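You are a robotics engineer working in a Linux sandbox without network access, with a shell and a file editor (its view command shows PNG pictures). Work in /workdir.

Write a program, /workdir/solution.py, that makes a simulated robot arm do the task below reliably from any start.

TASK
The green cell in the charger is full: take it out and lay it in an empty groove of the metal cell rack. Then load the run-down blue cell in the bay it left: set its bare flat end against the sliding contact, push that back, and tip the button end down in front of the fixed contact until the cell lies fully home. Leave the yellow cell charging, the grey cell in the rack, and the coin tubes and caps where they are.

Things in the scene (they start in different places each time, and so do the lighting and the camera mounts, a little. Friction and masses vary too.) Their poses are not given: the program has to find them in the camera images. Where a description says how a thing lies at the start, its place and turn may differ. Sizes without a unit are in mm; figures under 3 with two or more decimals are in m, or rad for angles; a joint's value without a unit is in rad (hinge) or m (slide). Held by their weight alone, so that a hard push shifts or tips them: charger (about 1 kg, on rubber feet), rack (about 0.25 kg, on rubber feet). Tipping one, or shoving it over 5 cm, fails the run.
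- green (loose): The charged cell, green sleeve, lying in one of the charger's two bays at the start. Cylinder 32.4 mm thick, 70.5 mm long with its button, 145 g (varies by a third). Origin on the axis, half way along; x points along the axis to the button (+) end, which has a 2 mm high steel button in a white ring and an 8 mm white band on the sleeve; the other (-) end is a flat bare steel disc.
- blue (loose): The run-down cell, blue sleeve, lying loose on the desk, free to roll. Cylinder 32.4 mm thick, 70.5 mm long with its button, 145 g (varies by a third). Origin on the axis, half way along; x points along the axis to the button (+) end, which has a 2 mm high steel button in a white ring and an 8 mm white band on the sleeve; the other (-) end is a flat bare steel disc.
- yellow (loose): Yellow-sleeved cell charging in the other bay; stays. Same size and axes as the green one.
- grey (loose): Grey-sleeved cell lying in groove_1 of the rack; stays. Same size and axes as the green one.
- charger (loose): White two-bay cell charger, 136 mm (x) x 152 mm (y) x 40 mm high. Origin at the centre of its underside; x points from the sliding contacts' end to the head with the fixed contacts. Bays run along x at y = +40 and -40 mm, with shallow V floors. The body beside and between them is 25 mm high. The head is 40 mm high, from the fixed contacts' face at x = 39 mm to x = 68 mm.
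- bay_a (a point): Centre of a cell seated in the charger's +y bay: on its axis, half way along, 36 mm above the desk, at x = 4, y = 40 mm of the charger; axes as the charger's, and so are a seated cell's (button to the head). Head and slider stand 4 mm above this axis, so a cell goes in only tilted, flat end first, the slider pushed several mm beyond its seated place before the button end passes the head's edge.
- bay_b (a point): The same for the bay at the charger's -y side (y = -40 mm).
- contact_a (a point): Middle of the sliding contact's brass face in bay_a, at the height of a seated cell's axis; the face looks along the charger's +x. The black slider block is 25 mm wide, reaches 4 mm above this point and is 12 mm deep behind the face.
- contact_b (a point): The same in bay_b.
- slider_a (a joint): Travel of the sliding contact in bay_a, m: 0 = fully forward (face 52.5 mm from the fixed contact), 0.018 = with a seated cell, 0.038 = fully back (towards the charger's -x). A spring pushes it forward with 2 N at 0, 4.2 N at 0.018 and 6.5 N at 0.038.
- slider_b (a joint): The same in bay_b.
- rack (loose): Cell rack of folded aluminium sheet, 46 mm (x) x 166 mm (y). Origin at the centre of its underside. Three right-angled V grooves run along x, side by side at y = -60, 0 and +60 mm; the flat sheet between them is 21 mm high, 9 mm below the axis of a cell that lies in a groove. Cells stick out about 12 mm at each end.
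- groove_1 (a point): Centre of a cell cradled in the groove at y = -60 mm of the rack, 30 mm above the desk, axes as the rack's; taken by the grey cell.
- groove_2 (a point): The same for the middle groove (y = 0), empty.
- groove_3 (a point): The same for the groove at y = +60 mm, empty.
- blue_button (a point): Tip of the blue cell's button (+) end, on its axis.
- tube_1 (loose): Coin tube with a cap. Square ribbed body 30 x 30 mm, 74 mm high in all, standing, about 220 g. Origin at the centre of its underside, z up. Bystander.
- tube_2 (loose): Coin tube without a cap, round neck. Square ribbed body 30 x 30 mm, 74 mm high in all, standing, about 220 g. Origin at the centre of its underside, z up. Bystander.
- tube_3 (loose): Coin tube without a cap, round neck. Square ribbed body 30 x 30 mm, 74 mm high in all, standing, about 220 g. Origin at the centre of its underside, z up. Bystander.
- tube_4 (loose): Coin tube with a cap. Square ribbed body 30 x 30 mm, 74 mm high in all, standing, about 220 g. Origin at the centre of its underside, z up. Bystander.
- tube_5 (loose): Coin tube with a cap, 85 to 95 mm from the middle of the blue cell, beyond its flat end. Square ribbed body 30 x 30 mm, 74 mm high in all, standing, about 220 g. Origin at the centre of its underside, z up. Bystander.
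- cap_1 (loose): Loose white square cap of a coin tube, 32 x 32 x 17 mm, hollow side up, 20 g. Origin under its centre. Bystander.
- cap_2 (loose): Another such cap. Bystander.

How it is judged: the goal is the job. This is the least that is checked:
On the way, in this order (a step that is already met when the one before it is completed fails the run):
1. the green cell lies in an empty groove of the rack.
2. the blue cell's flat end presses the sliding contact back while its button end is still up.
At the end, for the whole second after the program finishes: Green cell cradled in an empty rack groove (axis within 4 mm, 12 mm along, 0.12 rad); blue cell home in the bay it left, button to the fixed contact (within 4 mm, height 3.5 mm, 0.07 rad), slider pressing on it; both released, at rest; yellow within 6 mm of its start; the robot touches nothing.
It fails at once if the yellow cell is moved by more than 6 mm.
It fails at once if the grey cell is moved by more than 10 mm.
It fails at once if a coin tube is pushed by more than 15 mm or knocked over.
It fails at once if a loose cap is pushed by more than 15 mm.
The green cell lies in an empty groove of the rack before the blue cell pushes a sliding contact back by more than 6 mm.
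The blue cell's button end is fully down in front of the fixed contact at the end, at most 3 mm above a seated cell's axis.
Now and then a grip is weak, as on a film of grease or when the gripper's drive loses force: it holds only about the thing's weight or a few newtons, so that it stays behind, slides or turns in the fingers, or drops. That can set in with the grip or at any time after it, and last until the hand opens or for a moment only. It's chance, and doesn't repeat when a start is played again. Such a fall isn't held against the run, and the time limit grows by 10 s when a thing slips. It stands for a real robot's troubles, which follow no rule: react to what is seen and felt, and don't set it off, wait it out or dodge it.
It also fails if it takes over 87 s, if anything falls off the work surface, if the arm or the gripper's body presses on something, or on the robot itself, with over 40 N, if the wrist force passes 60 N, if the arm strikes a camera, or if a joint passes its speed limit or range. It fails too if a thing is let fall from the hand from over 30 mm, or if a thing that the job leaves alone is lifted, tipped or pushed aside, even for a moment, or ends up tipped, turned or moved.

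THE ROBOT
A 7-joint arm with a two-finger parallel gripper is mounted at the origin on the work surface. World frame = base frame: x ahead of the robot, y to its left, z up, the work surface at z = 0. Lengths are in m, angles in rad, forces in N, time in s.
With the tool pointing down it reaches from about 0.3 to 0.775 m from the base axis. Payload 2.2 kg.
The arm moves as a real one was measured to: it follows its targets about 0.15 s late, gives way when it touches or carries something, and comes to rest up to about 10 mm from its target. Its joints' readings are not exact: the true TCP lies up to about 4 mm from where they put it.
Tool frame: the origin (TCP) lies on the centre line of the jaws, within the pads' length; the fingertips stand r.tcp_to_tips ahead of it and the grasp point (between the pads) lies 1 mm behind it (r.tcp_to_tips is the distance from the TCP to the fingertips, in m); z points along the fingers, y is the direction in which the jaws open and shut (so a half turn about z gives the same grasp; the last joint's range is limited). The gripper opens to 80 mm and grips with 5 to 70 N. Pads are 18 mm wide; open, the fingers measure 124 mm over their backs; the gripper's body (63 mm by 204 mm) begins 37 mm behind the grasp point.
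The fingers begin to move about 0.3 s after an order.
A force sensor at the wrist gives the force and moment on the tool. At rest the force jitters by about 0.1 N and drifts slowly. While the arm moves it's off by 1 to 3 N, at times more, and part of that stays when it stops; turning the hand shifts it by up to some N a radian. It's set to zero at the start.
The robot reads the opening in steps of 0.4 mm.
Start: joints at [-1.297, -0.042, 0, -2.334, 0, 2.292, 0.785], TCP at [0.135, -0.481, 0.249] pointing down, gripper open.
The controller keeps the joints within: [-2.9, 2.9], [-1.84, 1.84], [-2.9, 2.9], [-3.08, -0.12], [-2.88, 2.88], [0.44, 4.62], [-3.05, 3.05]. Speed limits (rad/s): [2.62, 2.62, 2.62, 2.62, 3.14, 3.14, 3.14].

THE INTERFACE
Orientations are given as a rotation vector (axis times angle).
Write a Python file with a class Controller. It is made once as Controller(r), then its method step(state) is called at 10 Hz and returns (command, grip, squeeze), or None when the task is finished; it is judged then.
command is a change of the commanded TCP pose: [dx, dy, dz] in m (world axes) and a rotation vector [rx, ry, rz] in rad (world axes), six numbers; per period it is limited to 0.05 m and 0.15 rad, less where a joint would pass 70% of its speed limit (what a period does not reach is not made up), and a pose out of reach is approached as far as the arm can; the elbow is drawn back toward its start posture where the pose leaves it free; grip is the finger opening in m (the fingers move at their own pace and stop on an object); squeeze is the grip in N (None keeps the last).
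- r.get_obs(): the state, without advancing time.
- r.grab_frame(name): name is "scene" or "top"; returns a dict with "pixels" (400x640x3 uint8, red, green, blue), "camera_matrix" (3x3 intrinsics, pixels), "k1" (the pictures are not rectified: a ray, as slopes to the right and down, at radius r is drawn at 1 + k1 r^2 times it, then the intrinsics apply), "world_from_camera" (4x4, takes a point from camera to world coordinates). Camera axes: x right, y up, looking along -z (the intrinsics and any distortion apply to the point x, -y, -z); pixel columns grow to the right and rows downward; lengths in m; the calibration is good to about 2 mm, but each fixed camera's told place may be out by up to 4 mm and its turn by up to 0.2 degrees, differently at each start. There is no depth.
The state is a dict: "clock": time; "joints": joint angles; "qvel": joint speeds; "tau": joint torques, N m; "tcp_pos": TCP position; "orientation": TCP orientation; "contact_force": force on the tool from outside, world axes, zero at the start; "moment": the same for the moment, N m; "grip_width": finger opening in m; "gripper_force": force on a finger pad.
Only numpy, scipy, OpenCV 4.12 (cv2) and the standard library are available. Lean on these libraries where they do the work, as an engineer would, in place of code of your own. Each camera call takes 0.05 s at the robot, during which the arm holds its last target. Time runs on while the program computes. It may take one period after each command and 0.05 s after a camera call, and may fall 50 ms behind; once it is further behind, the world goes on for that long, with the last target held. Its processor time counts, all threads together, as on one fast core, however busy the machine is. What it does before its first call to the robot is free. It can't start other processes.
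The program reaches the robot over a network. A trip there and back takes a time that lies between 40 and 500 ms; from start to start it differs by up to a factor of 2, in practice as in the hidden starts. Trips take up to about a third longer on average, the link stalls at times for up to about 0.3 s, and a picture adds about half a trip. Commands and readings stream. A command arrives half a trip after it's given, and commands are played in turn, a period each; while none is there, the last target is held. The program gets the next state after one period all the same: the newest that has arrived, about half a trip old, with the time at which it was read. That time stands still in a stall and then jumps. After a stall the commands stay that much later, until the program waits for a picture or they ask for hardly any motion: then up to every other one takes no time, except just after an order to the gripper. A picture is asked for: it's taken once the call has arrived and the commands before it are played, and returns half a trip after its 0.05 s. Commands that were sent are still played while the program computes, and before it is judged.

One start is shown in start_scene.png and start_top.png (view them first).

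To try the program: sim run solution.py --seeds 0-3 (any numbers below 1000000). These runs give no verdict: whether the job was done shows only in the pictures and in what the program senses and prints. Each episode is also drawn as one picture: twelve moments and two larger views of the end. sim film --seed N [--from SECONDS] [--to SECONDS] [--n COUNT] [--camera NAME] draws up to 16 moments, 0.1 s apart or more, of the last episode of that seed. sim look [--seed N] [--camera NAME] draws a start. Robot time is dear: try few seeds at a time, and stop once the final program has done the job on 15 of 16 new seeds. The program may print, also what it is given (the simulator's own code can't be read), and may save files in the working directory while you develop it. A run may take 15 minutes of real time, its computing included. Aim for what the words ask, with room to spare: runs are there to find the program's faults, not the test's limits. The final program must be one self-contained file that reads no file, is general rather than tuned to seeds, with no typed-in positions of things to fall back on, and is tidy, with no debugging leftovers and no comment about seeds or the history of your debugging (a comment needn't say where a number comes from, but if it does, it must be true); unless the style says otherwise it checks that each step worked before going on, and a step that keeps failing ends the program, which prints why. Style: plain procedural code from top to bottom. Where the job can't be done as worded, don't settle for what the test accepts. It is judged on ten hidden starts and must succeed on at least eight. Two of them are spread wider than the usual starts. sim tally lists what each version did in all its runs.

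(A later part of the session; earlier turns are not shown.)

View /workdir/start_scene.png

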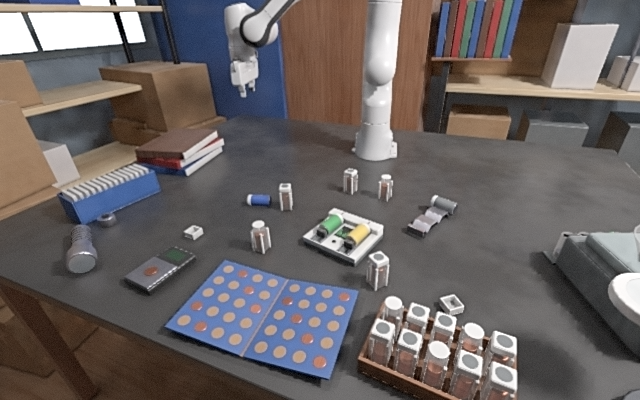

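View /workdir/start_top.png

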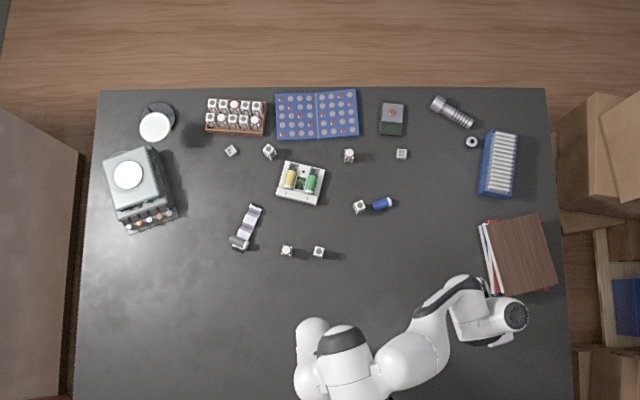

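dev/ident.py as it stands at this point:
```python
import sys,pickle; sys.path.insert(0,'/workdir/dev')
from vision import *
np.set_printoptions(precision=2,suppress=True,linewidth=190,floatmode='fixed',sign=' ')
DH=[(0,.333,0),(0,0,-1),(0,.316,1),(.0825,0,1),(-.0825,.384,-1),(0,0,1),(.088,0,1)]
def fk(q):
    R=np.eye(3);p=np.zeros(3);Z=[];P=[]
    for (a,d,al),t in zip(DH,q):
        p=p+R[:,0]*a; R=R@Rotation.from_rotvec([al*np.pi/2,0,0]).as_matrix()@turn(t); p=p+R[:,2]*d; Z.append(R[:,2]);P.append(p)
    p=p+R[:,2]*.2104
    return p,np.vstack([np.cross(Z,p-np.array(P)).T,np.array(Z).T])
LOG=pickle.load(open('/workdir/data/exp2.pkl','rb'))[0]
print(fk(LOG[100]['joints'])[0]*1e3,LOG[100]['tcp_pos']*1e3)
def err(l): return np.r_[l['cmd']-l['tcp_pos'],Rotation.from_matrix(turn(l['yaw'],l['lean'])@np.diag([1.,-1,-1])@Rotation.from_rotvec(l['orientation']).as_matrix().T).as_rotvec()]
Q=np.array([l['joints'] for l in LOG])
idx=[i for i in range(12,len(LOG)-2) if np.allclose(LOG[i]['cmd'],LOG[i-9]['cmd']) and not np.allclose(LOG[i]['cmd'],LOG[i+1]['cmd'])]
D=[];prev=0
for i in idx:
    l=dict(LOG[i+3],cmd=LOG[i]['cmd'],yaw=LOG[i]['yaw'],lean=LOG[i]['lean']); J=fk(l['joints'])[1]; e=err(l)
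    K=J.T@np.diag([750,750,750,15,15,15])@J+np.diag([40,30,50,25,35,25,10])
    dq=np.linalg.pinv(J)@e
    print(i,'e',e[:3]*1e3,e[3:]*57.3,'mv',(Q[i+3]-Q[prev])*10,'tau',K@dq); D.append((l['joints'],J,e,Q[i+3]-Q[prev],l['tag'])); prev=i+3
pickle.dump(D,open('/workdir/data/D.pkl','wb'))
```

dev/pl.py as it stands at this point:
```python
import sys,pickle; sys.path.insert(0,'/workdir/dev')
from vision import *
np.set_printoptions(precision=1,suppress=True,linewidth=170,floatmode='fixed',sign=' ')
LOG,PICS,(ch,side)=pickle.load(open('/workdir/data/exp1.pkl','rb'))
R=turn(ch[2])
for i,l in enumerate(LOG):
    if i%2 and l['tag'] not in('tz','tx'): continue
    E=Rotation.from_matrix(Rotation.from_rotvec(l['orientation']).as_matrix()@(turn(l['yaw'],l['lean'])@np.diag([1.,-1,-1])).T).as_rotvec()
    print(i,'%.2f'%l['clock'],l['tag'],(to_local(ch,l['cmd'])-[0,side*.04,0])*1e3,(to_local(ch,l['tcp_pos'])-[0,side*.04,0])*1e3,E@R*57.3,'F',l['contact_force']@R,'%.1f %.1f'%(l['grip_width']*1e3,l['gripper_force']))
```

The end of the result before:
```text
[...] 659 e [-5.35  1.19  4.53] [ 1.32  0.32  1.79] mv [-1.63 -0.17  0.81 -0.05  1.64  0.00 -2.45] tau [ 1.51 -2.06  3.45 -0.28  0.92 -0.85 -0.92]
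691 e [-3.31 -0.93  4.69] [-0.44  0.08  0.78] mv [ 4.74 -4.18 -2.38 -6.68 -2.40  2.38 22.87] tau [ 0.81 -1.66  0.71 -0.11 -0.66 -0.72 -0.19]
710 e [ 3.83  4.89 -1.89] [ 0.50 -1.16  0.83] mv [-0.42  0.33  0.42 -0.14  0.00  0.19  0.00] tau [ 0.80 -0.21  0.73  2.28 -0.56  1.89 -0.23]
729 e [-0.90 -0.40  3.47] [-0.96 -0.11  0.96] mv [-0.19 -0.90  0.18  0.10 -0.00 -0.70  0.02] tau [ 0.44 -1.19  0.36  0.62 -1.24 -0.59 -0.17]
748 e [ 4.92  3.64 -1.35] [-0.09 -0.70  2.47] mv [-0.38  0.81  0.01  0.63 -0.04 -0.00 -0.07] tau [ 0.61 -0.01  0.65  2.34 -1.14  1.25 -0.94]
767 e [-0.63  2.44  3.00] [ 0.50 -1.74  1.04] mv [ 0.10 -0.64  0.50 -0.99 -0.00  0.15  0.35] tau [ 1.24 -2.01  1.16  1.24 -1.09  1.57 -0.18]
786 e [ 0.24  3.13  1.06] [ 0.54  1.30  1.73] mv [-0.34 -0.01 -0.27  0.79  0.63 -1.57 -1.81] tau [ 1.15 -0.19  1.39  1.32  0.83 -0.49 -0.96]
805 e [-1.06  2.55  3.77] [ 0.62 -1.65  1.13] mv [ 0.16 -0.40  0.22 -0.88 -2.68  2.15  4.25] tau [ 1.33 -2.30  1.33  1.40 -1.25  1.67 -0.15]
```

```bash
cd /workdir; cat >> dev/ident.py <<'E'
print('----')
pose=lambda l: turn(l['yaw'],l['lean'])
def run(eps,KX,KQ,verbose=False):
    s=np.zeros(7);A=[];B=[]
    for i in range(1,len(LOG)-5):
        J=JJ[i+5]
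        dx=np.r_[LOG[i]['cmd']-LOG[i-1]['cmd'],Rotation.from_matrix(pose(LOG[i])@pose(LOG[i-1]).T).as_rotvec()]
        s=np.clip(s+np.linalg.pinv(J)@dx/eps,-1,1)
        if i in idx:
            C=J@np.linalg.inv(J.T@np.diag(KX)@J+np.diag(KQ)); e=D[idx.index(i)][2]
            W=np.array([1,1,1,.1,.1,.1])[:,None]*1e3
            A.append(W*np.hstack([C*s,C])); B.append(W[:,0]*e)
    A=np.vstack(A);B=np.hstack(B); x=np.linalg.solve(A.T@A+.3*np.eye(14),A.T@B)
    r=(B-A@x).reshape(-1,6)
    print(eps,x[:7],x[7:],'rms',r.std(0),'raw',np.sqrt((B.reshape(-1,6)**2).mean(0)),'max',abs(r).max(0))
JJ=[fk(l['joints'])[1] for l in LOG]
for eps in(.002,.005,.01,.02): run(eps,[750]*3+[15]*3,[40,30,50,25,35,25,10])
for kx in(400,1000): run(.005,[kx]*3+[15]*3,[40,30,50,25,35,25,10])
E
python3 dev/ident.py | sed -n '/----/,$p'
```

```text
----
0.002 [-0.26  1.22  0.77  0.21  0.37  0.93  0.27] [-0.29 -0.84  2.53  0.95 -0.28  0.39 -0.16] rms [ 1.61  1.13  1.30  0.75  0.44  1.36] raw [ 3.11  2.81  2.72  1.29  1.79  1.86] max [ 4.59  3.73  6.22  1.55  1.32  3.09]
0.005 [-0.38  1.29  0.91  0.25  0.39  0.95  0.31] [-0.26 -0.81  2.49  0.94 -0.34  0.38 -0.14] rms [ 1.36  1.09  1.04  0.73  0.43  1.27] raw [ 3.11  2.81  2.72  1.29  1.79  1.86] max [ 3.62  2.94  3.27  1.61  1.28  2.63]
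0.01 [-0.30  1.27  1.11  0.32  0.43  0.96  0.32] [-0.24 -0.79  2.48  0.94 -0.33  0.38 -0.14] rms [ 1.29  1.04  0.95  0.67  0.40  1.19] raw [ 3.11  2.81  2.72  1.29  1.79  1.86] max [ 3.15  2.65  2.21  1.48  1.28  2.46]
0.02 [-0.11  1.30  1.19  0.34  0.45  0.99  0.32] [-0.14 -0.74  2.32  0.94 -0.21  0.43 -0.15] rms [ 1.26  1.01  0.89  0.57  0.37  1.21] raw [ 3.11  2.81  2.72  1.29  1.79  1.86] max [ 2.88  2.63  1.92  1.20  0.82  2.60]
0.005 [-0.32  0.88  0.54  0.21  0.37  0.79  0.30] [-0.42 -0.49  1.94  0.55 -0.29  0.25 -0.16] rms [ 1.39  1.13  1.23  0.73  0.56  1.27] raw [ 3.11  2.81  2.72  1.29  1.79  1.86] max [ 3.63  2.93  3.43  1.58  1.26  2.63]
0.005 [-0.40  1.58  1.16  0.23  0.40  1.00  0.31] [-0.06 -1.03  2.76  1.22 -0.34  0.47 -0.14] rms [ 1.38  1.09  0.97  0.74  0.43  1.27] raw [ 3.11  2.81  2.72  1.29  1.79  1.86] max [ 3.64  2.98  3.20  1.66  1.27  2.64]
```

```bash
cd /workdir; cat >> dev/ident.py <<'E'
print('====')
def rows(LOG,eps,skip=()):
    Q=np.array([l['joints'] for l in LOG]); s=np.zeros(7);S=[s]
    for i in range(1,len(LOG)):
        d=Q[i]-Q[i-1]; s=s+(np.sign(d)-s)*(1-np.exp(-abs(d)/eps)); S.append(s)
    A=[];B=[]
    for i in range(12,len(LOG)-4):
        if all(np.allclose(LOG[i]['cmd'],LOG[j]['cmd']) and LOG[i]['yaw']==LOG[j]['yaw'] and LOG[i]['lean']==LOG[j]['lean'] for j in range(i-9,i)) and LOG[i]['tag']!=LOG[i+1]['tag'] or (LOG is L2 and i in idx):
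            if LOG[i]['tag'] in skip: continue
            l=dict(LOG[i+2],cmd=LOG[i]['cmd'],yaw=LOG[i]['yaw'],lean=LOG[i]['lean']); J=fk(l['joints'])[1]
            C=J@np.linalg.inv(J.T@np.diag([750]*3+[15]*3)@J+np.diag([40,30,50,25,35,25,10])); W=np.array([1,1,1,.1,.1,.1])[:,None]*1e3
            A.append(W*np.hstack([C*S[i+2],C])); B.append(W[:,0]*err(l))
    return np.vstack(A),np.hstack(B)
L2=LOG; L1=pickle.load(open('/workdir/data/exp1.pkl','rb'))[0]
for eps in(.001,.002,.004,.008):
    A,B=rows(LOG,eps); x=np.linalg.solve(A.T@A+.3*np.eye(14),A.T@B); r=(B-A@x).reshape(-1,6)
    print(eps,x[:7],x[7:],'rms',r.std(0))
    if eps==.002:
        A,B=rows(L1,eps,('tz','tx','pushback')); print((B-A@x).reshape(-1,6))
E
python3 dev/ident.py | sed -n '/====/,$p'
```

```text
====
0.001 [ 0.49  1.37  0.34  0.39  0.88  0.87  0.37] [ 1.20 -0.70  0.59  0.89  0.11  0.46 -0.26] rms [ 1.52  1.22  1.00  0.55  0.73  1.16]
0.002 [ 0.49  1.33  0.34  0.38  0.82  0.84  0.36] [ 1.20 -0.70  0.57  0.89  0.15  0.47 -0.27] rms [ 1.54  1.23  1.01  0.58  0.76  1.16]
[[-3.46  0.06  5.47 -0.48 -1.14 -0.77]
 [ 2.12  0.89  0.66 -0.25 -0.70 -0.76]
 [ 2.02  0.89 -0.03 -0.29 -0.17 -0.78]
 [-2.36  0.26  5.62 -0.41  0.46 -1.14]
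 [ 0.10  0.20 -0.81  0.26  0.10 -1.04]
 [ 0.25  0.32 -1.05  0.27  0.24 -1.00]
 [ 0.38  0.32 -1.27  0.28  0.31 -0.98]
 [-2.49  2.26  1.54  0.64  0.83 -1.04]
 [ 0.09 -1.52  2.18 -1.06 -0.22 -3.16]
 [-0.24  0.45  1.89  0.15 -0.03 -1.38]]
0.004 [ 0.50  1.31  0.33  0.38  0.79  0.83  0.35] [ 1.18 -0.70  0.57  0.90  0.17  0.49 -0.27] rms [ 1.57  1.24  1.01  0.62  0.81  1.17]
0.008 [ 0.53  1.31  0.36  0.38  0.77  0.82  0.34] [ 1.13 -0.70  0.64  0.90  0.19  0.54 -0.27] rms [ 1.61  1.26  1.02  0.67  0.89  1.20]
```

```bash
cd /workdir; cat >> dev/ident.py <<'E'
print('####')
def prep(LOG,eps,skip=()):
    Q=np.array([l['joints'] for l in LOG]); s=np.zeros(7);S=[s]
    for i in range(1,len(LOG)):
        d=Q[i]-Q[i-1]; s=s+(np.sign(d)-s)*(1-np.exp(-abs(d)/eps)); S.append(s)
    out=[]
    for i in range(12,len(LOG)-4):
        if all(np.allclose(LOG[i]['cmd'],LOG[j]['cmd']) and LOG[i]['yaw']==LOG[j]['yaw'] and LOG[i]['lean']==LOG[j]['lean'] for j in range(i-9,i)) and LOG[i]['tag']!=LOG[i+1]['tag'] or (LOG is L2 and i in idx):
            if LOG[i]['tag'] in skip: continue
            l=dict(LOG[i+2],cmd=LOG[i]['cmd'],yaw=LOG[i]['yaw'],lean=LOG[i]['lean']); J=fk(l['joints'])[1]
            out.append((J,S[i+2],err(l),l['joints']))
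    return out
W=np.array([1,1,1,.1,.1,.1])*1e3
def res(x,data,reg=True):
    r=[]
    for J,s,e,q in data:
        Jf=J.copy(); Jf[:3]+=np.cross(J[3:].T,-x[23]*J[3:,6]).T
        K=Jf.T@np.diag([750*np.exp(x[21])]*3+[15*np.exp(x[22])]*3)@Jf+np.diag(np.array([40,30,50,25,35,25,10])*np.exp(x[14:21]))
        r.append(W*(e-J@np.linalg.solve(K,x[:7]*s+x[7:14])))
    return np.r_[np.hstack(r),.3*x[:23]] if reg else np.array(r)
for eps in(.001,.004):
    d2=prep(L2,eps); d1=prep(L1,eps,('tz','tx','pushback'))
    x=optimize.least_squares(res,np.r_[np.ones(7),np.zeros(17)],args=(d2,),loss='soft_l1').x
    print(x[:7],x[7:14],np.exp(x[14:23]),x[23]); print(res(x,d2,False).std(0))
print(res(x,d1,False))
for (J,s,e,q),r in zip(d2,res(x,d2,False)): print(s[[1,3,5]],(np.linalg.pinv(J)@e)[[1,3,5]]*1e3,q[[1,3,5]],r)
E
python3 dev/ident.py | sed -n '/####/,$p'
```

```text
####
[ 0.69  1.02  0.40  0.30  0.32  0.81  0.43] [ 0.21 -0.44  0.76  0.43 -0.02  0.26 -0.18] [ 0.78  0.68  0.58  0.19  0.48  1.19  1.51  0.84  0.46] 0.11256503861532212
[ 1.09  0.93  0.70  0.50  0.64  1.13]
[ 0.48  1.01  0.60  0.27  0.17  1.05  0.45] [ 0.20 -0.42  0.96  0.41 -0.01  0.32 -0.20] [ 0.36  0.86  0.79  0.14  0.29  1.64  1.81  0.80  0.36] 0.11154180357773523
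[ 1.13  1.00  0.73  0.55  0.72  1.12]
[[-3.13 -0.74  5.75 -0.48 -0.91 -0.88]
 [ 0.18 -0.28 -0.10 -0.48  0.07 -0.80]
 [-0.08 -0.22 -0.81 -0.52  0.64 -0.80]
 [-4.64 -0.74  4.98 -0.69  1.19 -1.14]
 [ 0.20 -0.29 -0.60 -0.06  0.43 -1.12]
 [ 0.30 -0.18 -0.76 -0.07  0.44 -1.07]
 [ 0.39 -0.19 -0.88 -0.09  0.46 -1.05]
 [-0.56  0.85  1.81 -0.20  0.26 -1.41]
 [ 0.22 -1.84  1.92 -2.47 -0.45 -3.35]
 [ 0.03  0.21  1.43 -1.18 -0.20 -1.60]]
[ 0.97  1.00  0.97] [ 12.17   7.09  22.51] [ 0.21 -2.29  2.49] [-0.83  0.09 -0.09  0.51 -0.03 -0.49]
[ 0.98  0.95  1.00] [ 10.74   3.66  26.99] [ 0.27 -2.29  2.54] [-0.72  1.08 -0.13  1.04 -0.71 -0.70]
[-0.99  0.96 -1.00] [ -9.46   0.27 -20.51] [ 0.19 -2.28  2.48] [-0.82  0.00 -0.59  0.68 -0.36  1.38]
[ 0.98  0.98 -0.93] [11.96 14.33 -2.54] [ 0.27 -2.22  2.48] [ 0.54 -0.89 -0.19 -0.53 -1.14 -0.41]
[-0.98 -1.00  0.89] [-17.04 -22.79  32.60] [ 0.21 -2.32  2.50] [-0.87 -0.19 -0.17 -0.04 -0.31 -0.97]
[-0.98 -0.98  0.99] [-16.68 -21.28  32.42] [ 0.13 -2.44  2.73] [-1.33 -0.65  0.22 -0.68  0.04 -0.56]
[ 0.99  0.99 -0.99] [ 10.71  17.80 -22.09] [ 0.18 -2.41  2.64] [-1.01 -0.17  0.38  0.17  0.00 -0.88]
[ 0.98  0.98  0.98] [ 15.08   7.16  28.86] [ 0.23 -2.38  2.69] [-1.35 -1.46 -0.53 -1.20  1.01  0.22]
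[ 0.98  1.00 -0.98] [ 11.01  21.73 -25.79] [ 0.44 -1.96  2.40] [-1.16  0.27  1.06 -0.01  0.22 -1.05]
[ 0.99  1.00  0.42] [ 14.90  12.64  20.15] [ 0.47 -1.96  2.41] [ 0.86 -0.21 -0.70 -0.22 -0.58 -0.97]
[-1.00  0.97 -0.99] [ -6.43   2.55 -21.94] [ 0.42 -1.94  2.36] [-0.33  0.24 -0.37  0.10  0.20 -1.02]
[ 0.98  0.99 -0.98] [ 15.07  26.86 -27.49] [ 0.51 -1.84  2.36] [-0.68  0.29  0.01  0.00  0.43 -0.96]
[-0.98 -0.99  0.99] [-16.40 -23.77  31.26] [ 0.41 -2.00  2.38] [-0.52 -0.21  0.22 -0.02 -0.01 -1.06]
[ 0.98  1.00 -1.00] [ 16.04  27.64 -29.75] [ 0.45 -1.88  2.23] [-0.96 -2.27 -0.06 -2.13  0.76 -0.13]
[-0.99 -0.99  0.99] [-17.30 -24.86  31.60] [ 0.40 -1.95  2.37] [-0.54  0.27  0.43  0.19 -0.04 -0.63]
[-0.99 -0.99  0.99] [-15.49 -22.45  30.98] [ 0.39 -2.14  2.73] [-0.66 -0.27  0.49 -0.18 -0.07 -0.85]
[-0.98 -0.96 -0.98] [-19.65  -8.73 -18.09] [ 0.13 -2.45  2.58] [-0.79  1.52  0.78  0.34 -0.01 -0.97]
[ 0.98 -0.96  0.96] [ 10.67   2.24  29.19] [ 0.16 -2.46  2.60] [ 0.83  1.87  0.10  0.42 -0.02 -0.94]
[-0.98  0.83 -1.00] [ -9.66   1.97 -21.52] [ 0.07 -2.45  2.53] [-0.03  1.15 -0.59  0.19  0.21 -0.93]
[ 0.99  0.99 -0.94] [12.20 14.08 -0.70] [ 0.17 -2.37  2.53] [ 1.63 -0.32  0.16  0.44 -1.39 -0.81]
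[-0.99 -0.99  0.98] [-15.45 -18.97  31.27] [ 0.08 -2.50  2.55] [ 0.03  0.81 -0.43 -0.00 -0.04 -0.86]
[ 0.99  0.99 -1.00] [ 12.74  20.85 -26.34] [ 0.13 -2.39  2.39] [-0.45  0.41  0.60  0.28  0.31 -0.91]
[-0.98 -1.00  1.00] [-16.94 -19.79  30.97] [ 0.10 -2.55  2.66] [-0.09 -1.27  0.05 -0.76 -0.20 -0.51]
[ 0.98  0.99 -0.99] [ 12.81  20.52 -24.49] [ 0.13 -2.45  2.53] [-0.05  0.02  0.42  0.12  0.23 -0.95]
[ 0.98  1.00 -0.99] [ 12.08  23.90 -27.09] [ 0.49 -1.88  2.37] [-1.07 -0.09  1.30 -0.37  0.02  1.33]
[ 0.99  0.99  0.44] [ 16.77  16.14  18.13] [ 0.52 -1.88  2.38] [ 0.97  1.00 -0.76  0.05 -0.56  1.30]
[-0.97  0.97 -0.99] [ -4.16   5.49 -23.25] [ 0.47 -1.86  2.33] [-0.21  0.65 -0.37 -0.16  0.19  1.25]
[ 0.99  0.99 -0.98] [ 17.65  30.78 -29.00] [ 0.55 -1.77  2.33] [-0.38  0.13 -0.24 -0.20  0.48  1.25]
[-0.99 -0.99  0.98] [-14.92 -21.99  29.98] [ 0.46 -1.91  2.35] [-0.28  0.69  0.14  0.12  0.13  1.24]
[ 0.98  1.00 -0.98] [ 18.68  32.31 -29.45] [ 0.57 -1.74  2.32] [ 0.12 -0.35 -0.42 -0.67  0.21  1.43]
[-0.99 -1.00  1.00] [-15.73 -24.52  31.53] [ 0.53 -1.83  2.36] [-0.23  0.42  0.30 -0.07 -0.22  1.16]
[-0.99 -0.97  0.97] [-15.15 -14.27  -8.15] [ 0.51 -1.83  2.36] [-3.88 -0.41  1.21 -0.47  2.39  1.83]
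[-0.98 -0.99 -0.95] [-17.47  -5.28 -17.96] [ 0.09 -2.50  2.60] [ 0.24  0.54  0.67 -0.09 -0.17  1.35]
[ 0.98 -0.98  0.98] [ 13.07   4.99  29.34] [ 0.13 -2.51  2.62] [ 0.84  2.08  0.16 -0.06 -0.22  1.49]
[-0.99  0.82 -0.99] [ -7.68   4.86 -21.55] [ 0.03 -2.50  2.55] [ 0.79  0.82 -0.70 -0.74 -0.43  1.74]
[ 0.99  0.98 -0.95] [ 15.16  14.15   9.57] [ 0.12 -2.44  2.55] [ 3.06  1.68 -0.17  0.60 -2.36  1.80]
[-0.99 -0.99  0.94] [-13.64 -16.21  31.39] [ 0.05 -2.54  2.56] [ 0.89  0.76 -0.45 -0.44 -0.63  1.75]
[-0.95  0.99 -0.99] [  8.93  18.54 -24.87] [ 0.05 -2.46  2.40] [ 2.18  3.42 -3.26  0.06  0.88  1.40]
[-0.99 -0.98  1.00] [-14.90 -16.33  30.04] [ 0.01 -2.55  2.62] [ 0.90  0.42  0.12 -0.62 -0.69  1.70]
```

```bash
cd /workdir; cat >> dev/ident.py <<'E'
print('%%%%')
def res2(x,data,reg=True,free=1):
    r=[]
    for k,(J,s,e,q) in enumerate(data):
        Jf=J.copy(); Jf[:3]+=np.cross(J[3:].T,-.1034*J[3:,6]).T
        K=Jf.T@np.diag([750*np.exp(free*x[21])]*3+[15*np.exp(free*x[22])]*3)@Jf+np.diag(np.array([40,30,50,25,35,25,10])*np.exp(free*x[14:21]))
        r.append(W*(e-J@np.linalg.solve(K,x[:7]*s+x[7:14]))-x[23:].reshape(-1,6)[k//8])
    return np.r_[np.hstack(r),.3*x[:14],1*x[14:23],.5*x[23:]] if reg else np.array(r)
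for eps in(.001,.003):
  for free in(0,1):
    d2=[d for d in prep(L2,eps)]; d1=prep(L1,eps,('tz','tx','pushback'))
    x=optimize.least_squares(res2,np.r_[np.ones(7),np.zeros(16+30)],args=(d2,True,free),loss='soft_l1').x
    print(x[:7],x[7:14],np.exp(x[14:23])); print(len(d2),res2(x,d2,False,free).std(0)); 
print(x[23:].reshape(-1,6))
E
python3 dev/ident.py | sed -n '/%%%%/,$p'
```

```text
%%%%
[ 0.73  1.43  0.51  0.70  0.72  0.84  0.36] [-0.62 -0.59  1.90  0.64 -0.22  0.26 -0.15] [ 1.00  1.00  1.00  1.00  1.00  1.00  1.00  1.00  1.00]
39 [ 0.80  0.72  0.82  0.47  0.58  0.31]
[ 0.93  1.42  0.49  0.65  0.69  1.45  0.33] [-0.28 -0.68  1.50  0.75 -0.06  0.35 -0.18] [ 0.73  0.60  0.77  0.59  1.04  1.95  1.01  1.29  0.82]
39 [ 0.76  0.70  0.65  0.47  0.57  0.31]
[ 0.73  1.39  0.48  0.68  0.63  0.82  0.36] [-0.58 -0.59  1.76  0.66 -0.11  0.25 -0.17] [ 1.00  1.00  1.00  1.00  1.00  1.00  1.00  1.00  1.00]
39 [ 0.87  0.78  0.85  0.51  0.66  0.35]
[ 0.92  1.38  0.45  0.61  0.59  1.59  0.32] [-0.29 -0.67  1.37  0.77  0.04  0.34 -0.20] [ 0.73  0.65  0.77  0.53  1.04  2.22  1.07  1.28  0.74]
39 [ 0.82  0.75  0.67  0.52  0.65  0.34]
[[-0.87 -0.09 -0.06 -0.31 -0.14 -0.52]
 [-0.64  0.02  0.14 -0.56 -0.01 -0.75]
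 [ 0.03  0.94  0.06  0.03 -0.23 -0.85]
 [-0.45  0.15  0.09 -0.58 -0.23  1.45]
 [ 0.86  1.59 -0.38 -0.17 -0.57  1.56]]
```

```bash
cd /workdir; cat > dev/vision2.py <<'E'


# ---------------------------------------------------------------- solids

def solid(low, high, frame=np.eye(3), origin=(0.0, 0.0, 0.0)):
    """A box between two corners of a frame, as (centre, axes, half sizes)."""
    low, high = np.array(low), np.array(high)
    return frame @ (low + high) / 2 + origin, frame, (high - low) / 2


def standing_solid(place, low, high):
    return solid(low, high, turn(place[2]), (place[0], place[1], 0.0))


def hand_solids(pose, opening):
    """Body and fingers of the gripper at pose = (x, y, z, yaw, lean)."""
    frame = turn(pose[3], pose[4])
    parts = [((-0.0315, -0.102, 0.038), (0.0315, 0.102, 0.130))]
    for thick, z0, z1 in ((0.012, -0.008, 0.008), (0.022, 0.008, 0.038)):
        parts.append(((-0.010, opening / 2, z0), (0.010, opening / 2 + thick, z1)))
        parts.append(((-0.010, -opening / 2 - thick, z0), (0.010, -opening / 2, z1)))
    return [solid(low, high, frame, pose[:3]) for low, high in parts]


def charger_solids(charger):
    return [standing_solid(charger, (-0.068, -0.076, 0.0), (0.068, 0.076, 0.025)),
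            standing_solid(charger, (0.039, -0.076, 0.0), (0.068, 0.076, 0.040))]


def post_solids(posts):
    return [solid((x - 0.019, y - 0.019, 0.0), (x + 0.019, y + 0.019, top)) for x, y, top in posts]


def hidden(eye, ray, depth, solids, margin=0.002):
    """Which rays from the eye meet one of the solids before the given depth."""
    blocked = np.zeros(len(ray), bool)
    for centre, axes, half in solids:
        start, slope = (eye - centre) @ axes, ray @ axes + 1e-12
        a, b = (-half - margin - start) / slope, (half + margin - start) / slope
        enter, leave = np.minimum(a, b).max(1), np.maximum(a, b).min(1)
        blocked |= (enter < leave) & (enter < depth)
    return blocked


# ---------------------------------------------------------------- cells
# A cell's pose is (x, y, z, yaw, pitch): its middle, and the heading and rise of its button end.

def cell_axis(cell):
    return turn(cell[3], cell[4])[:, 0]


def reversed_cell(cell):
    """The cell whose sleeve fills the same space, with the button at the other end."""
    return np.array([*cell[:3] + cell_axis(cell) * (CELL_FLAT + CELL_BAND), cell[3] + np.pi, -cell[4]])


def cast(eye, ray, cell):
    """For each ray: its distance from the cell's axis, where along the axis and at what depth it meets
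    the cell's side, and the sine of its angle with the axis."""
    axis = cell_axis(cell)
    start = eye - cell[:3]
    across = ray - np.outer(ray @ axis, axis)
    sine = np.maximum(np.linalg.norm(across, axis=1), 0.05)
    closest = -(across @ start) / sine ** 2
    miss = np.linalg.norm(start - axis * (start @ axis) + across * closest[:, None], axis=1)
    depth = closest - np.sqrt(np.maximum(CELL_R ** 2 - miss ** 2, 0) + 2e-6) / sine
    return miss, start @ axis + depth * (ray @ axis), depth, sine


def cell_view(cam, cell, solids, reach=0.062):
    """Rays and colours of the pixels round a cell that no solid hides."""
    size = np.linalg.norm(cell[:3] - cam["at"]) / cam["K"][0, 0]
    offsets = np.mgrid[-40:41, -40:41].reshape(2, -1).T
    pixels = np.round(project(cam, cell[:3])).astype(int) + offsets[np.hypot(*offsets.T) * size < reach]
    pixels = pixels[((pixels >= 0) & (pixels < cam["rgb"].shape[1::-1])).all(1)]
    ray = rays(cam, pixels.astype(float))
    depth = np.minimum(cast(cam["at"], ray, cell)[2], np.linalg.norm(cell[:3] - cam["at"]) + 0.03)
    miss, along, _, _ = cast(cam["at"], ray, cell)
    nearest = cell[:3] + np.outer(np.clip(along, CELL_FLAT, CELL_SHOULDER), cell_axis(cell))
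    depth = np.linalg.norm(nearest - cam["at"], axis=1) - 0.012
    seen = ~hidden(cam["at"], ray, depth, solids)
    return {"eye": cam["at"], "ray": ray[seen], "rgb": cam["rgb"][pixels[seen, 1], pixels[seen, 0]], "size": size}


def sleeve_cover(view, cell):
    """Share of each pixel that the cell's coloured sleeve would fill, blurred as colour is in the pictures."""
    miss, along, _, sine = cast(view["eye"], view["ray"], cell)
    blur = BLUR * view["size"]
    return (special.expit((CELL_R - miss) / blur) * special.expit((along - CELL_FLAT) * sine / blur)
            * special.expit((CELL_BAND - along) * sine / blur))


def sleeve_colour(view, colour):
    r, g, b = view["rgb"].T
    pure = {"green": g - np.maximum(r, b), "yellow": np.minimum(r, g) - b, "blue": b - np.maximum(r, g)}[colour]
    return np.maximum(pure, 0) / (NORM * view["rgb"].max(1) + 60)


def fit_cell(cams, colour, pose_of, spread, solids):
    """Fits the numbers that pose_of turns into a cell's pose; each is expected within its spread of zero.
    Returns them and how well the sleeve's colour then matches the model, from 0 to 1."""
    numbers = np.zeros(len(spread))
    for _ in range(2):
        views = [cell_view(cam, pose_of(numbers), solids) for cam in cams]
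        views = [view for view in views if len(view["ray"]) and sleeve_cover(view, pose_of(numbers)).sum() > 20]
        if not views:
            return numbers, 0.0
        seen = [sleeve_colour(view, colour) for view in views]
        seen = [np.minimum(s / max(np.sort(s)[-20:].min() * 0.85, 0.08), 1) for s in seen]

        def misfit(x):
            cell = pose_of(x * spread)
            return np.concatenate([sleeve_cover(view, cell) - s for view, s in zip(views, seen)] + [PRIOR * x])

        numbers = optimize.least_squares(misfit, numbers / spread, loss="soft_l1", f_scale=0.3, max_nfev=25,
                                         xtol=1e-3, ftol=1e-4).x * spread
    cover = np.concatenate([sleeve_cover(view, pose_of(numbers)) for view in views])
    seen = np.concatenate(seen)
    return numbers, 2 * (cover @ seen) / (cover @ cover + seen @ seen)


def button_whiteness(cams, cell, solids):
    """Mean whiteness of the pixels in which the cell's white band and ring would be seen."""
    white = []
    for cam in cams:
        view = cell_view(cam, cell, solids)
        miss, along, _, _ = cast(view["eye"], view["ray"], cell)
        axis = cell_axis(cell)
        start = view["eye"] - cell[:3] - axis * CELL_SHOULDER
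        on_end = np.linalg.norm(start - view["ray"] * (start @ axis / (view["ray"] @ axis))[:, None], axis=1)
        band = (miss < 0.8 * CELL_R) & (along > CELL_BAND + 0.001) & (along < CELL_SHOULDER - 0.001)
        ring = (start @ axis > 0) & (on_end > 0.007) & (on_end < 0.8 * CELL_R)
        white.extend(view["rgb"][band | ring].min(1))
    return np.mean(white) if white else 0.0


def find_cell(top, scene, colour, solids, supports):
    """Pose of a loose cell. It lies flat on the desk unless it is near one of the supports' places."""
    spot, _ = sleeve_spot(top, colour, 0.025)
    raised = any(np.linalg.norm(spot - place[:2]) < 0.12 for place in supports)
    fits = []
    for yaw in np.arange(3) * np.pi / 3:
        if raised:
            start = np.array([*spot, BAY_Z, yaw, 0.0])
            step, match = fit_cell([top, scene], colour, lambda x: start + x, np.array([0.02, 0.02, 0.02, 1.0, 0.5]), solids)
        else:
            start = np.array([*spot, CELL_R, yaw, 0.0])
            free = np.eye(5)[[0, 1, 3]]
            step, match = fit_cell([top], colour, lambda x: start + x @ free, np.array([0.02, 0.02, 1.0]), [])
            step = step @ free
        fits.append((match, start + step))
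    match, cell = max(fits, key=lambda fit: fit[0])
    w=[button_whiteness([top, scene], c, solids) for c in (cell, reversed_cell(cell))]
    if DEBUG: print(colour,'match %.2f'%match,np.round(w))
    return max((cell, reversed_cell(cell)), key=lambda c: button_whiteness([top, scene], c, solids))


def find_posts(top, scene, taken):
    """Coin tubes and caps as (x, y, height): small pale spots outside the taken solids. A spot counts as a
    cap only if the scene camera sees bare desk where a tube's upper part would be."""
    pale = plan_view(top, np.clip(standing_out(top) / 50, 0, 1), 0.05)
    lit = np.argwhere(pale > 0.1)
    points = plan_points(0.05)[tuple(lit.T)]
    ray = (points - top["at"]) / np.linalg.norm(points - top["at"], axis=1, keepdims=True)
    pale[tuple(lit[hidden(top["at"], ray, np.inf, taken, 0.005)].T)] = 0
    score = cv2.GaussianBlur(pale, (0, 0), 0.010 / PLAN_STEP)
    peaks = (score == ndimage.maximum_filter(score, 9)) & (score > 0.35) & PLAN_REACH
    side_on = cv2.GaussianBlur(np.clip(abs(standing_out(scene)) / 50, 0, 1), (0, 0), 1.5)
    posts = []
    for point in plan_points(0.05)[peaks]:
        upper = sample(scene, side_on, np.array([[[point[0], point[1], z] for z in (0.05, 0.06, 0.07)]]))
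        if DEBUG>1: print(np.round(upper.mean(),2),end=' ')
        if upper.mean() > 0.4:
            posts.append((point[0], point[1], TUBE_TOP))
        else:
            point = point + (point - top["at"]) * (0.05 - 0.012) / (top["at"][2] - 0.05)
            posts.append((point[0], point[1], CAP_TOP))
    return posts
BLUR=0.6;NORM=1.0;PRIOR=0.3
E
cat dev/vision.py dev/vision2.py > dev/vis.py
cat > dev/tv2.py <<'E'
import sys,pickle,time; sys.path.insert(0,'/workdir/dev')
import vis; from vis import *
np.set_printoptions(precision=1,suppress=True,linewidth=150)
U=np.array([1e3,1e3,1e3,57.3,57.3]); ims=[]; C=[]
for s in range(16):
    fr=pickle.load(open(f'/workdir/data/s{s}.pkl','rb'))[1]
    top,sc=camera(fr[0]['top']),camera(fr[0]['scene'])
    vis.DEBUG=0; ch,side=find_charger(top); rk=find_rack(top,ch); vis.DEBUG=2
    ch2,e=fit_model(sc,charger_model(),ch); ch2,e=fit_model(sc,charger_model(),ch2); sc['at'][:2]-=(ch2-ch)[:2]
    C.append((top,sc,ch,side,rk))
    t=time.process_time()
    b=find_cell(top,sc,'blue',[],[])
    taken=charger_solids(ch)+[standing_solid(rk,(-.025,-.085,0),(.025,.085,.021)),standing_solid(rk,(-.036,-.077,0),(.036,-.043,.046)),solid((-.036,-.016,-.016),(.036,.016,.016),turn(b[3]),b[:3])]
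    t1=time.process_time();posts=find_posts(top,sc,taken);t2=time.process_time()
    d=np.array([to_local([b[0],b[1],b[3]],[x,y,0])[:2] for x,y,h in posts]); k=np.argmin(np.linalg.norm(d-[-.09,0],axis=1))
    print('\n',s,b*U,'tube5',d[k]*1e3,'n',sum(p[2]>.05 for p in posts),len(posts),'t %.2f %.2f'%(t1-t,t2-t1))
    k=2;im=cv2.resize(top['rgb'][:,:,::-1].astype(np.uint8),None,fx=k,fy=k)
    for p in posts: cv2.circle(im,tuple(((project(top,np.array(p))+.5)*k).astype(int)),12,(0,0,255) if p[2]>.05 else (0,255,0),1)
    cv2.arrowedLine(im,*[tuple(((project(top,b[:3]+cell_axis(b)*q)+.5)*k).astype(int)) for q in(-.035,.035)],(0,255,255),1)
    ims.append(im[220:580,340:920])
pickle.dump(C,open('/workdir/data/C.pkl','wb'))
cv2.imwrite('/workdir/pics/Z.png',np.vstack([np.hstack(ims[i:i+4]) for i in range(0,16,4)]))
E
OMP_NUM_THREADS=1 python3 dev/tv2.py
cat > dev/tv3.py <<'E'
import sys,pickle,time; sys.path.insert(0,'/workdir/dev')
import vis; from vis import *
np.set_printoptions(precision=1,suppress=True,linewidth=150)
U=np.array([1e3,1e3,1e3,57.3,57.3]); C=pickle.load(open('/workdir/data/C.pkl','rb'))
for vis.NORM in (0,1):
 for vis.BLUR in(.4,.6):
  for col,sg in(('green',1),('yellow',-1)):
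    E=[];F=[]
    for top,sc,ch,side,rk in C:
        c0=np.array([*to_world(ch,[BAY_X,sg*side*BAY_Y,BAY_Z]),ch[2],0])
        sol=charger_solids(ch)
        x,m=fit_cell([top,sc],col,lambda x:c0+x,np.array([.02,.02,.02,1,.5]),sol)
        x[:3]=x[:3]@turn(ch[2]); x[1]*=side*sg; E.append(np.r_[x*U,m*100])
        fr=np.eye(5)[[0,1,3]]
        x,m=fit_cell([top],col,lambda x:c0+x@fr,np.array([.02,.02,1]),sol); x=x@fr; x[:3]=x[:3]@turn(ch[2]); x[1]*=side*sg;F.append((x*U)[[0,1,3]])
    print(vis.NORM,vis.BLUR,col,np.mean(E,0),np.std(E,0),'top',np.mean(F,0),np.std(F,0))
E
OMP_NUM_THREADS=1 python3 dev/tv3.py
```

View /workdir/pics/Z.png

```text
blue match 0.94 [183.  93.]
0.2 0.2 0.29 0.29 0.12 0.24 0.75 0.07 0.92 0.89 0.85 0.97 0.89 0.52 0.64 0.04 0.97 0.06 0.08 0.05 0.09 0.04 0.38 0.1 0.28 
 0 [ 533.9 -273.1   16.2   35.8    0. ] tube5 [-82.2   3.9] n 9 25 t 0.15 0.05
blue match 0.96 [ 82. 222.]
0.05 0.05 0.05 0.05 0.05 0.05 0.05 0.05 0.05 0.05 0.05 0.05 0.04 0.04 0.1 0.05 0.05 0.05 0.05 0.05 0.05 0.05 0.05 0.05 0.05 0.05 0.05 0.04 0.04 0.04 0.05 0.05 0.05 0.05 0.05 0.05 0.05 0.05 0.05 0.05 0.05 0.04 0.04 0.04 0.09 0.06 0.63 0.1 0.81 0.96 0.97 0.73 0.97 0.1 0.74 0.79 0.94 0.93 0.03 0.11 1.0 0.21 0.05 0.56 0.82 0.56 0.62 
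 1 [502.1 227.9  16.2 218.4  -0. ] tube5 [-94.3  -9.7] n 15 67 t 0.13 0.06
blue match 0.95 [ 74. 202.]
0.06 0.07 0.07 0.09 0.2 0.05 0.07 0.64 0.05 0.93 0.82 0.93 0.98 0.5 0.73 0.32 1.0 0.03 0.82 0.13 0.06 0.05 0.08 0.05 0.05 0.05 
 2 [537.6 370.5  16.2 268.   -0. ] tube5 [-91.2  -9.7] n 9 26 t 0.11 0.06
blue match 0.95 [225.  65.]
0.13 0.12 0.24 0.06 0.72 0.06 0.69 0.95 0.97 0.97 0.14 0.98 0.79 0.51 0.98 0.54 0.06 0.07 0.1 0.07 0.05 0.07 0.08 0.09 0.09 
 3 [480.9 339.3  16.2 107.7   0. ] tube5 [-81.4 -17.2] n 10 25 t 0.09 0.06
blue match 0.94 [204. 143.]
0.12 0.11 0.07 0.05 0.07 0.04 0.78 0.05 0.96 0.89 0.94 0.1 0.97 0.72 0.35 0.85 0.04 0.09 0.98 0.17 0.3 0.09 0.31 0.13 0.21 0.11 
 4 [386.5 303.3  16.2 157.9   0. ] tube5 [-83.6 -10.9] n 8 26 t 0.12 0.06
blue match 0.94 [201.  63.]
0.04 0.18 0.09 0.1 0.07 0.81 0.04 0.89 0.99 0.93 0.94 0.97 0.04 0.98 0.99 0.03 0.09 0.2 0.14 0.05 0.09 0.07 
 5 [ 430.7 -242.    16.2   96.2    0. ] tube5 [-81.3  10.6] n 8 22 t 0.11 0.06
blue match 0.96 [210.  68.]
0.12 0.19 0.22 0.19 0.14 0.62 0.74 0.31 0.86 0.85 0.95 0.97 0.42 0.85 0.52 0.46 0.19 0.87 0.92 0.65 0.09 0.07 0.93 0.5 0.45 0.13 0.19 0.12 0.44 0.48 
 6 [ 453.9 -364.2   16.2  -79.     0. ] tube5 [-86.  -11.7] n 18 30 t 0.12 0.06
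blue match 0.93 [ 72. 229.]
0.15 0.3 0.32 0.15 0.28 0.07 0.28 0.71 0.04 0.91 0.03 0.03 0.87 0.9 0.97 0.37 0.92 0.05 0.62 0.88 0.13 0.03 0.3 0.5 0.44 0.06 
 7 [ 576.8 -283.6   16.2  160.8   -0. ] tube5 [-85.1   0.4] n 10 26 t 0.13 0.06
blue match 0.97 [192.  64.]
0.22 0.22 0.34 0.2 0.72 0.22 0.8 0.9 0.81 0.81 0.97 0.7 0.45 0.49 0.62 0.06 0.07 0.94 0.89 0.39 0.04 0.03 0.06 0.04 0.19 0.09 
 8 [ 616.1 -248.4   16.2  -78.8    0. ] tube5 [-90.3   4.6] n 12 26 t 0.11 0.06
blue match 0.96 [ 71. 202.]
0.04 0.13 0.14 0.04 0.12 0.07 0.69 0.89 0.87 0.96 0.99 0.92 0.11 0.31 0.07 1.0 0.09 0.91 0.04 0.18 0.3 0.3 0.37 0.15 
 9 [ 471.3 -362.1   16.2  141.2   -0. ] tube5 [-90.8  12.8] n 8 24 t 0.11 0.06
blue match 0.96 [ 80. 189.]
0.08 0.14 0.25 0.08 0.18 0.62 0.05 0.76 0.26 0.12 0.92 0.88 0.83 0.98 0.97 0.46 0.67 0.98 0.09 0.04 0.06 0.03 0.1 0.18 0.13 
 10 [ 479.7 -375.    16.2   92.8   -0. ] tube5 [-84.4  -5.1] n 10 25 t 0.10 0.06
blue match 0.95 [ 84. 220.]
0.11 0.07 0.13 0.07 0.05 0.73 0.06 0.69 0.89 0.89 0.97 0.07 0.15 0.98 0.12 0.55 0.77 0.93 0.49 0.99 0.17 0.06 0.04 0.03 0.12 0.3 0.47 
 11 [622.4 321.5  16.2 253.3  -0. ] tube5 [-90.8  12. ] n 12 27 t 0.13 0.07
blue match 0.95 [224.  54.]
0.06 0.06 0.05 0.07 0.06 0.05 0.69 0.07 0.87 0.98 0.9 0.98 0.97 0.87 0.54 0.65 0.99 0.04 0.08 0.98 0.04 0.25 0.06 0.13 0.28 0.17 0.12 0.23 
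 12 [468.8 455.4  16.2  36.4   0. ] tube5 [-78.9  -4.5] n 11 28 t 0.10 0.06
blue match 0.94 [106. 187.]
0.06 0.06 0.1 0.05 0.08 0.72 0.05 0.4 0.99 0.89 0.9 0.97 0.97 0.89 0.7 0.55 0.58 0.98 0.89 0.05 0.04 0.03 0.04 0.03 0.04 0.06 0.12 0.09 
 13 [428.9 378.4  16.2 336.5  -0. ] tube5 [-87.3  20.4] n 13 28 t 0.14 0.06
blue match 0.95 [ 87. 220.]
0.08 0.05 0.05 0.11 0.66 0.05 0.49 0.9 0.91 0.84 0.99 0.79 0.56 0.06 0.75 0.03 0.93 0.06 0.93 0.04 0.07 0.06 0.06 0.09 0.1 0.03 0.04 0.08 
 14 [423.8 322.8  16.2 252.6  -0. ] tube5 [-90.2  -7.1] n 11 28 t 0.10 0.08
blue match 0.96 [155. 208.]
0.09 0.05 0.06 0.06 0.12 0.05 0.6 0.04 0.87 0.96 0.93 0.96 0.95 0.68 0.95 0.93 0.08 0.04 0.05 0.94 0.04 0.18 0.04 0.03 0.04 0.04 0.04 0.12 
 15 [479.7 307.5  16.2 172.7  -0. ] tube5 [-89. -16.] n 10 28 t 0.10 0.05
0 0.4 green [-0.2 -0.3 -0.   1.  -1.8 94.4] [0.8 0.7 0.7 1.6 1.1 1.5] top [ 0.8 -0.6 -0.9] [0.7 0.8 1.4]
0 0.4 yellow [ 0.5 -0.3  0.   0.2 -0.2 96.6] [0.8 0.5 1.  0.5 1.3 1.2] top [ 1.2 -0.5 -0.3] [0.7 0.7 0.8]
0 0.6 green [-0.2 -0.4 -0.   0.8 -1.7 95.5] [0.9 0.8 0.8 1.5 1.3 1.4] top [ 0.9 -0.6 -0.8] [0.7 0.8 1.7]
0 0.6 yellow [ 0.6 -0.3  0.  -0.   0.2 97.9] [0.8 0.6 1.  0.5 1.3 1.1] top [ 1.2 -0.4 -0.4] [0.7 0.6 0.6]
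1 0.4 green [-0.7 -0.3 -0.1 -0.3 -1.6 92.6] [0.8 1.1 0.8 1.  2.1 2.1] top [-0.2 -0.6 -0.5] [0.7 1.1 1.1]
1 0.4 yellow [-0.  -0.2 -0.3 -2.3  1.7 94.9] [0.9 0.9 1.1 1.4 2.5 1.9] top [-0.1 -0.1  0.2] [0.9 1.4 0.8]
1 0.6 green [-0.5 -0.4 -0.2 -0.5 -1.4 93.4] [0.8 1.2 0.8 1.  2.1 2.1] top [ 0.1 -0.7 -0.5] [0.8 1.1 1.3]
1 0.6 yellow [ 0.3 -0.1 -0.2 -2.6  1.9 96.1] [1.  0.8 1.1 1.6 2.5 1.9] top [ 0.2 -0.2  0.1] [0.9 1.4 0.8]
```

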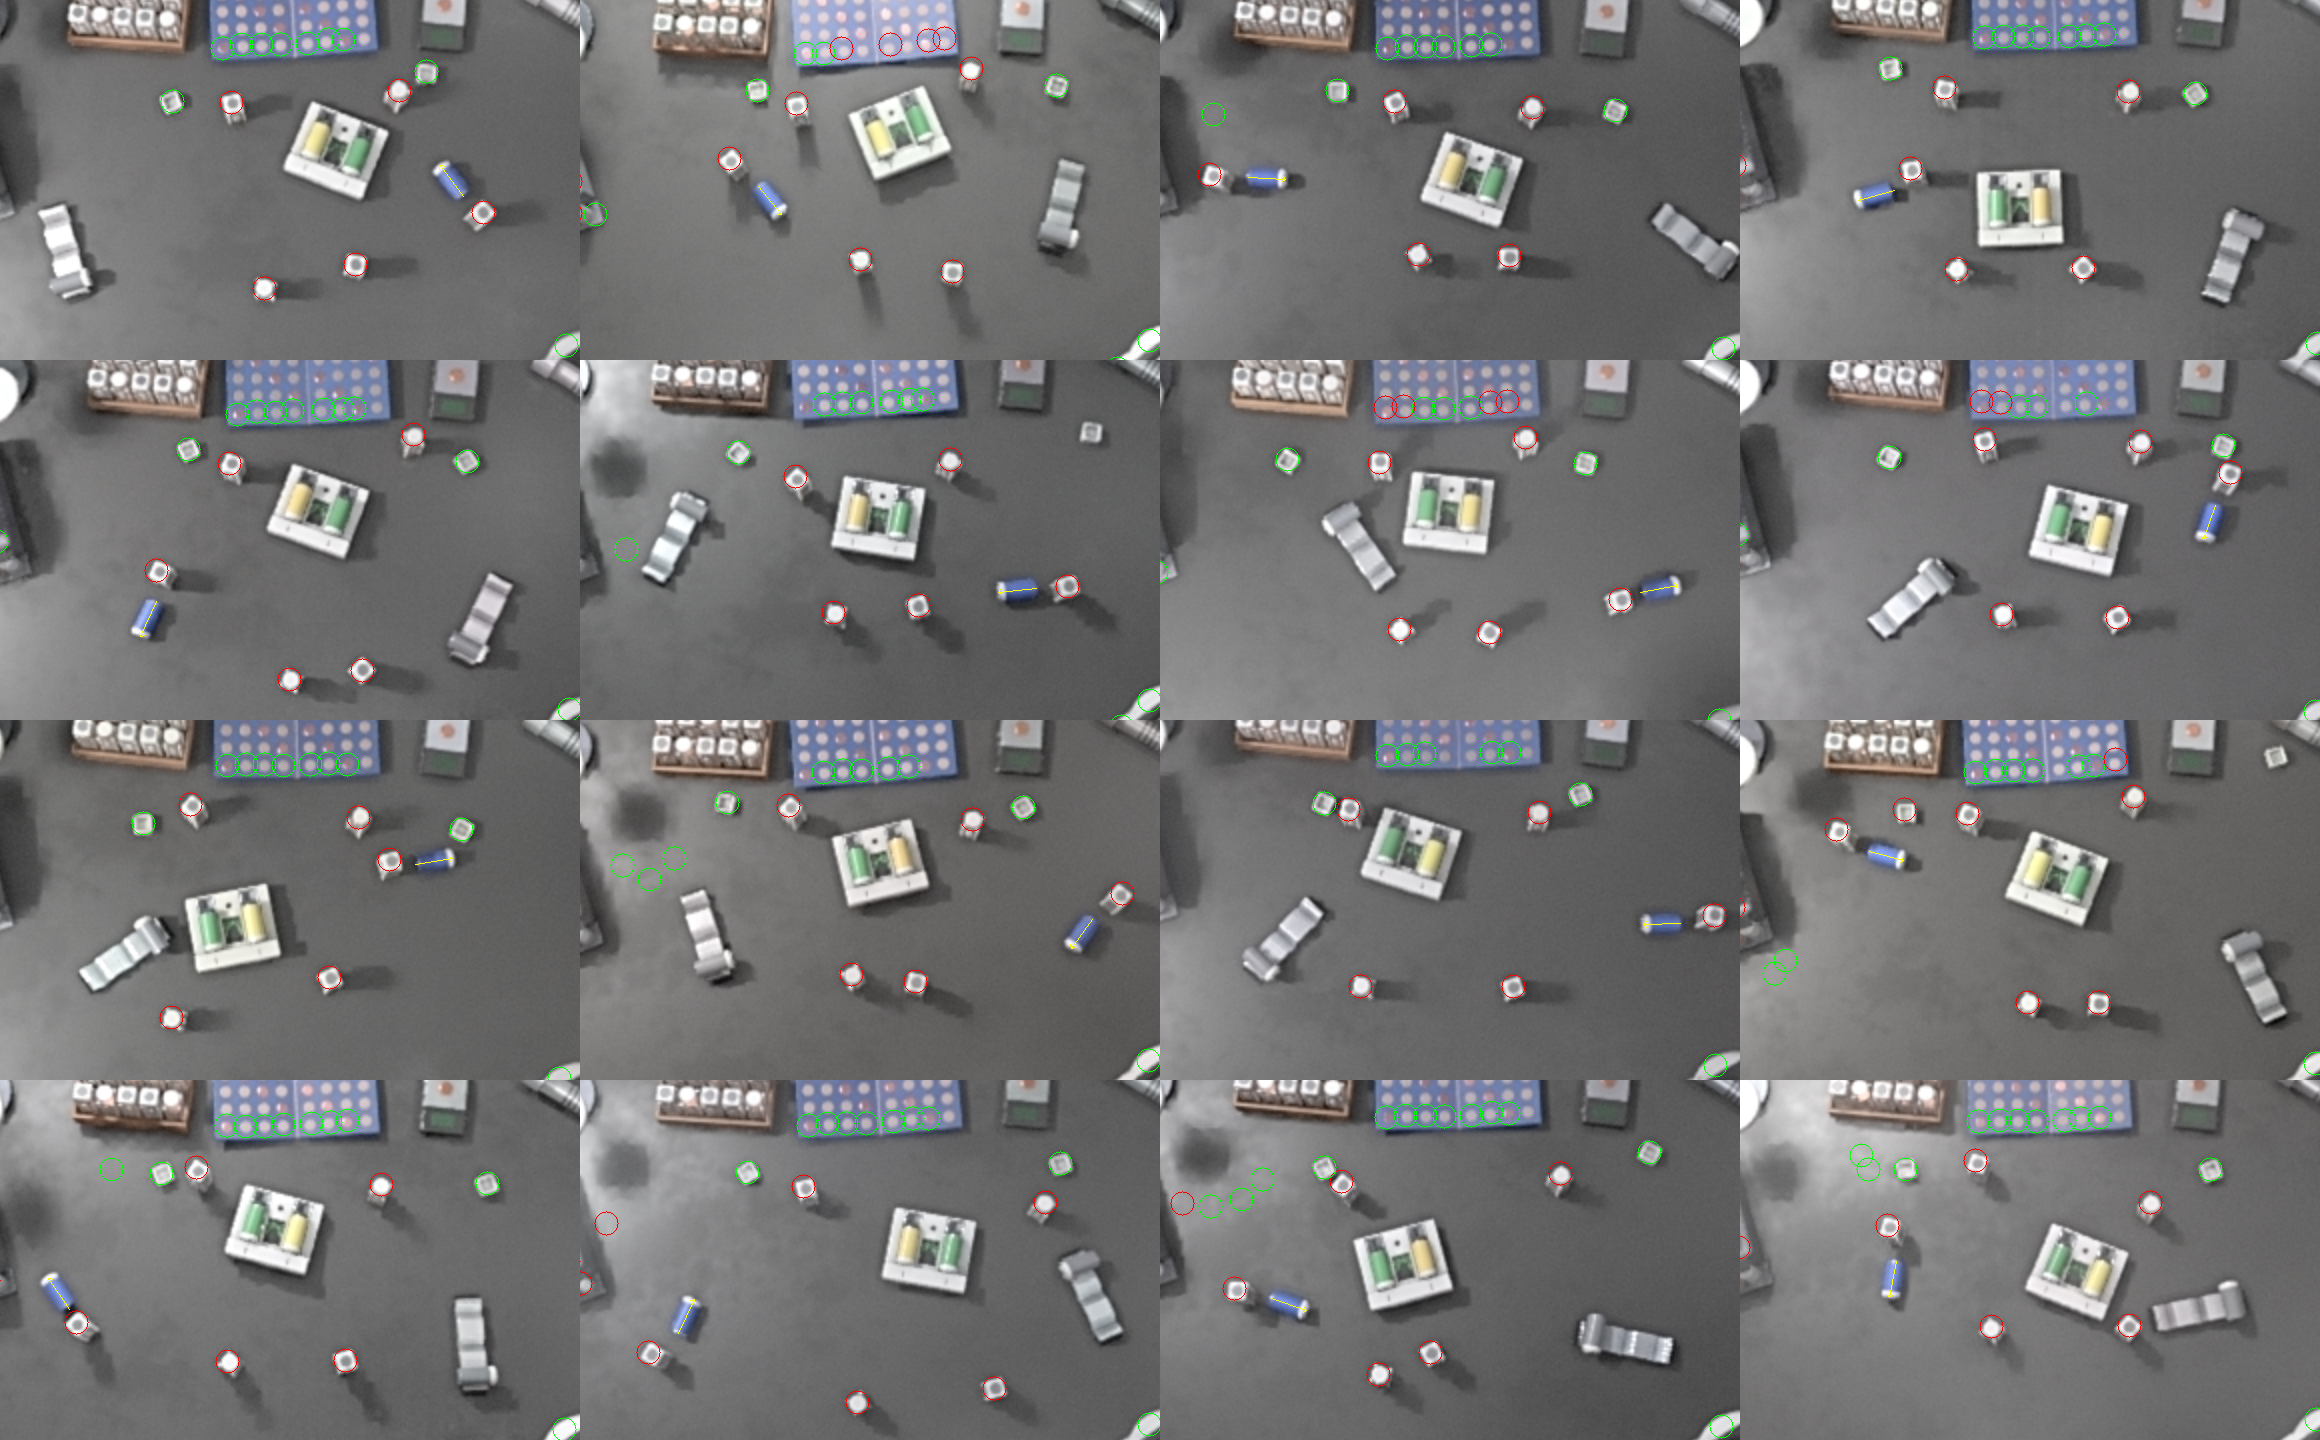

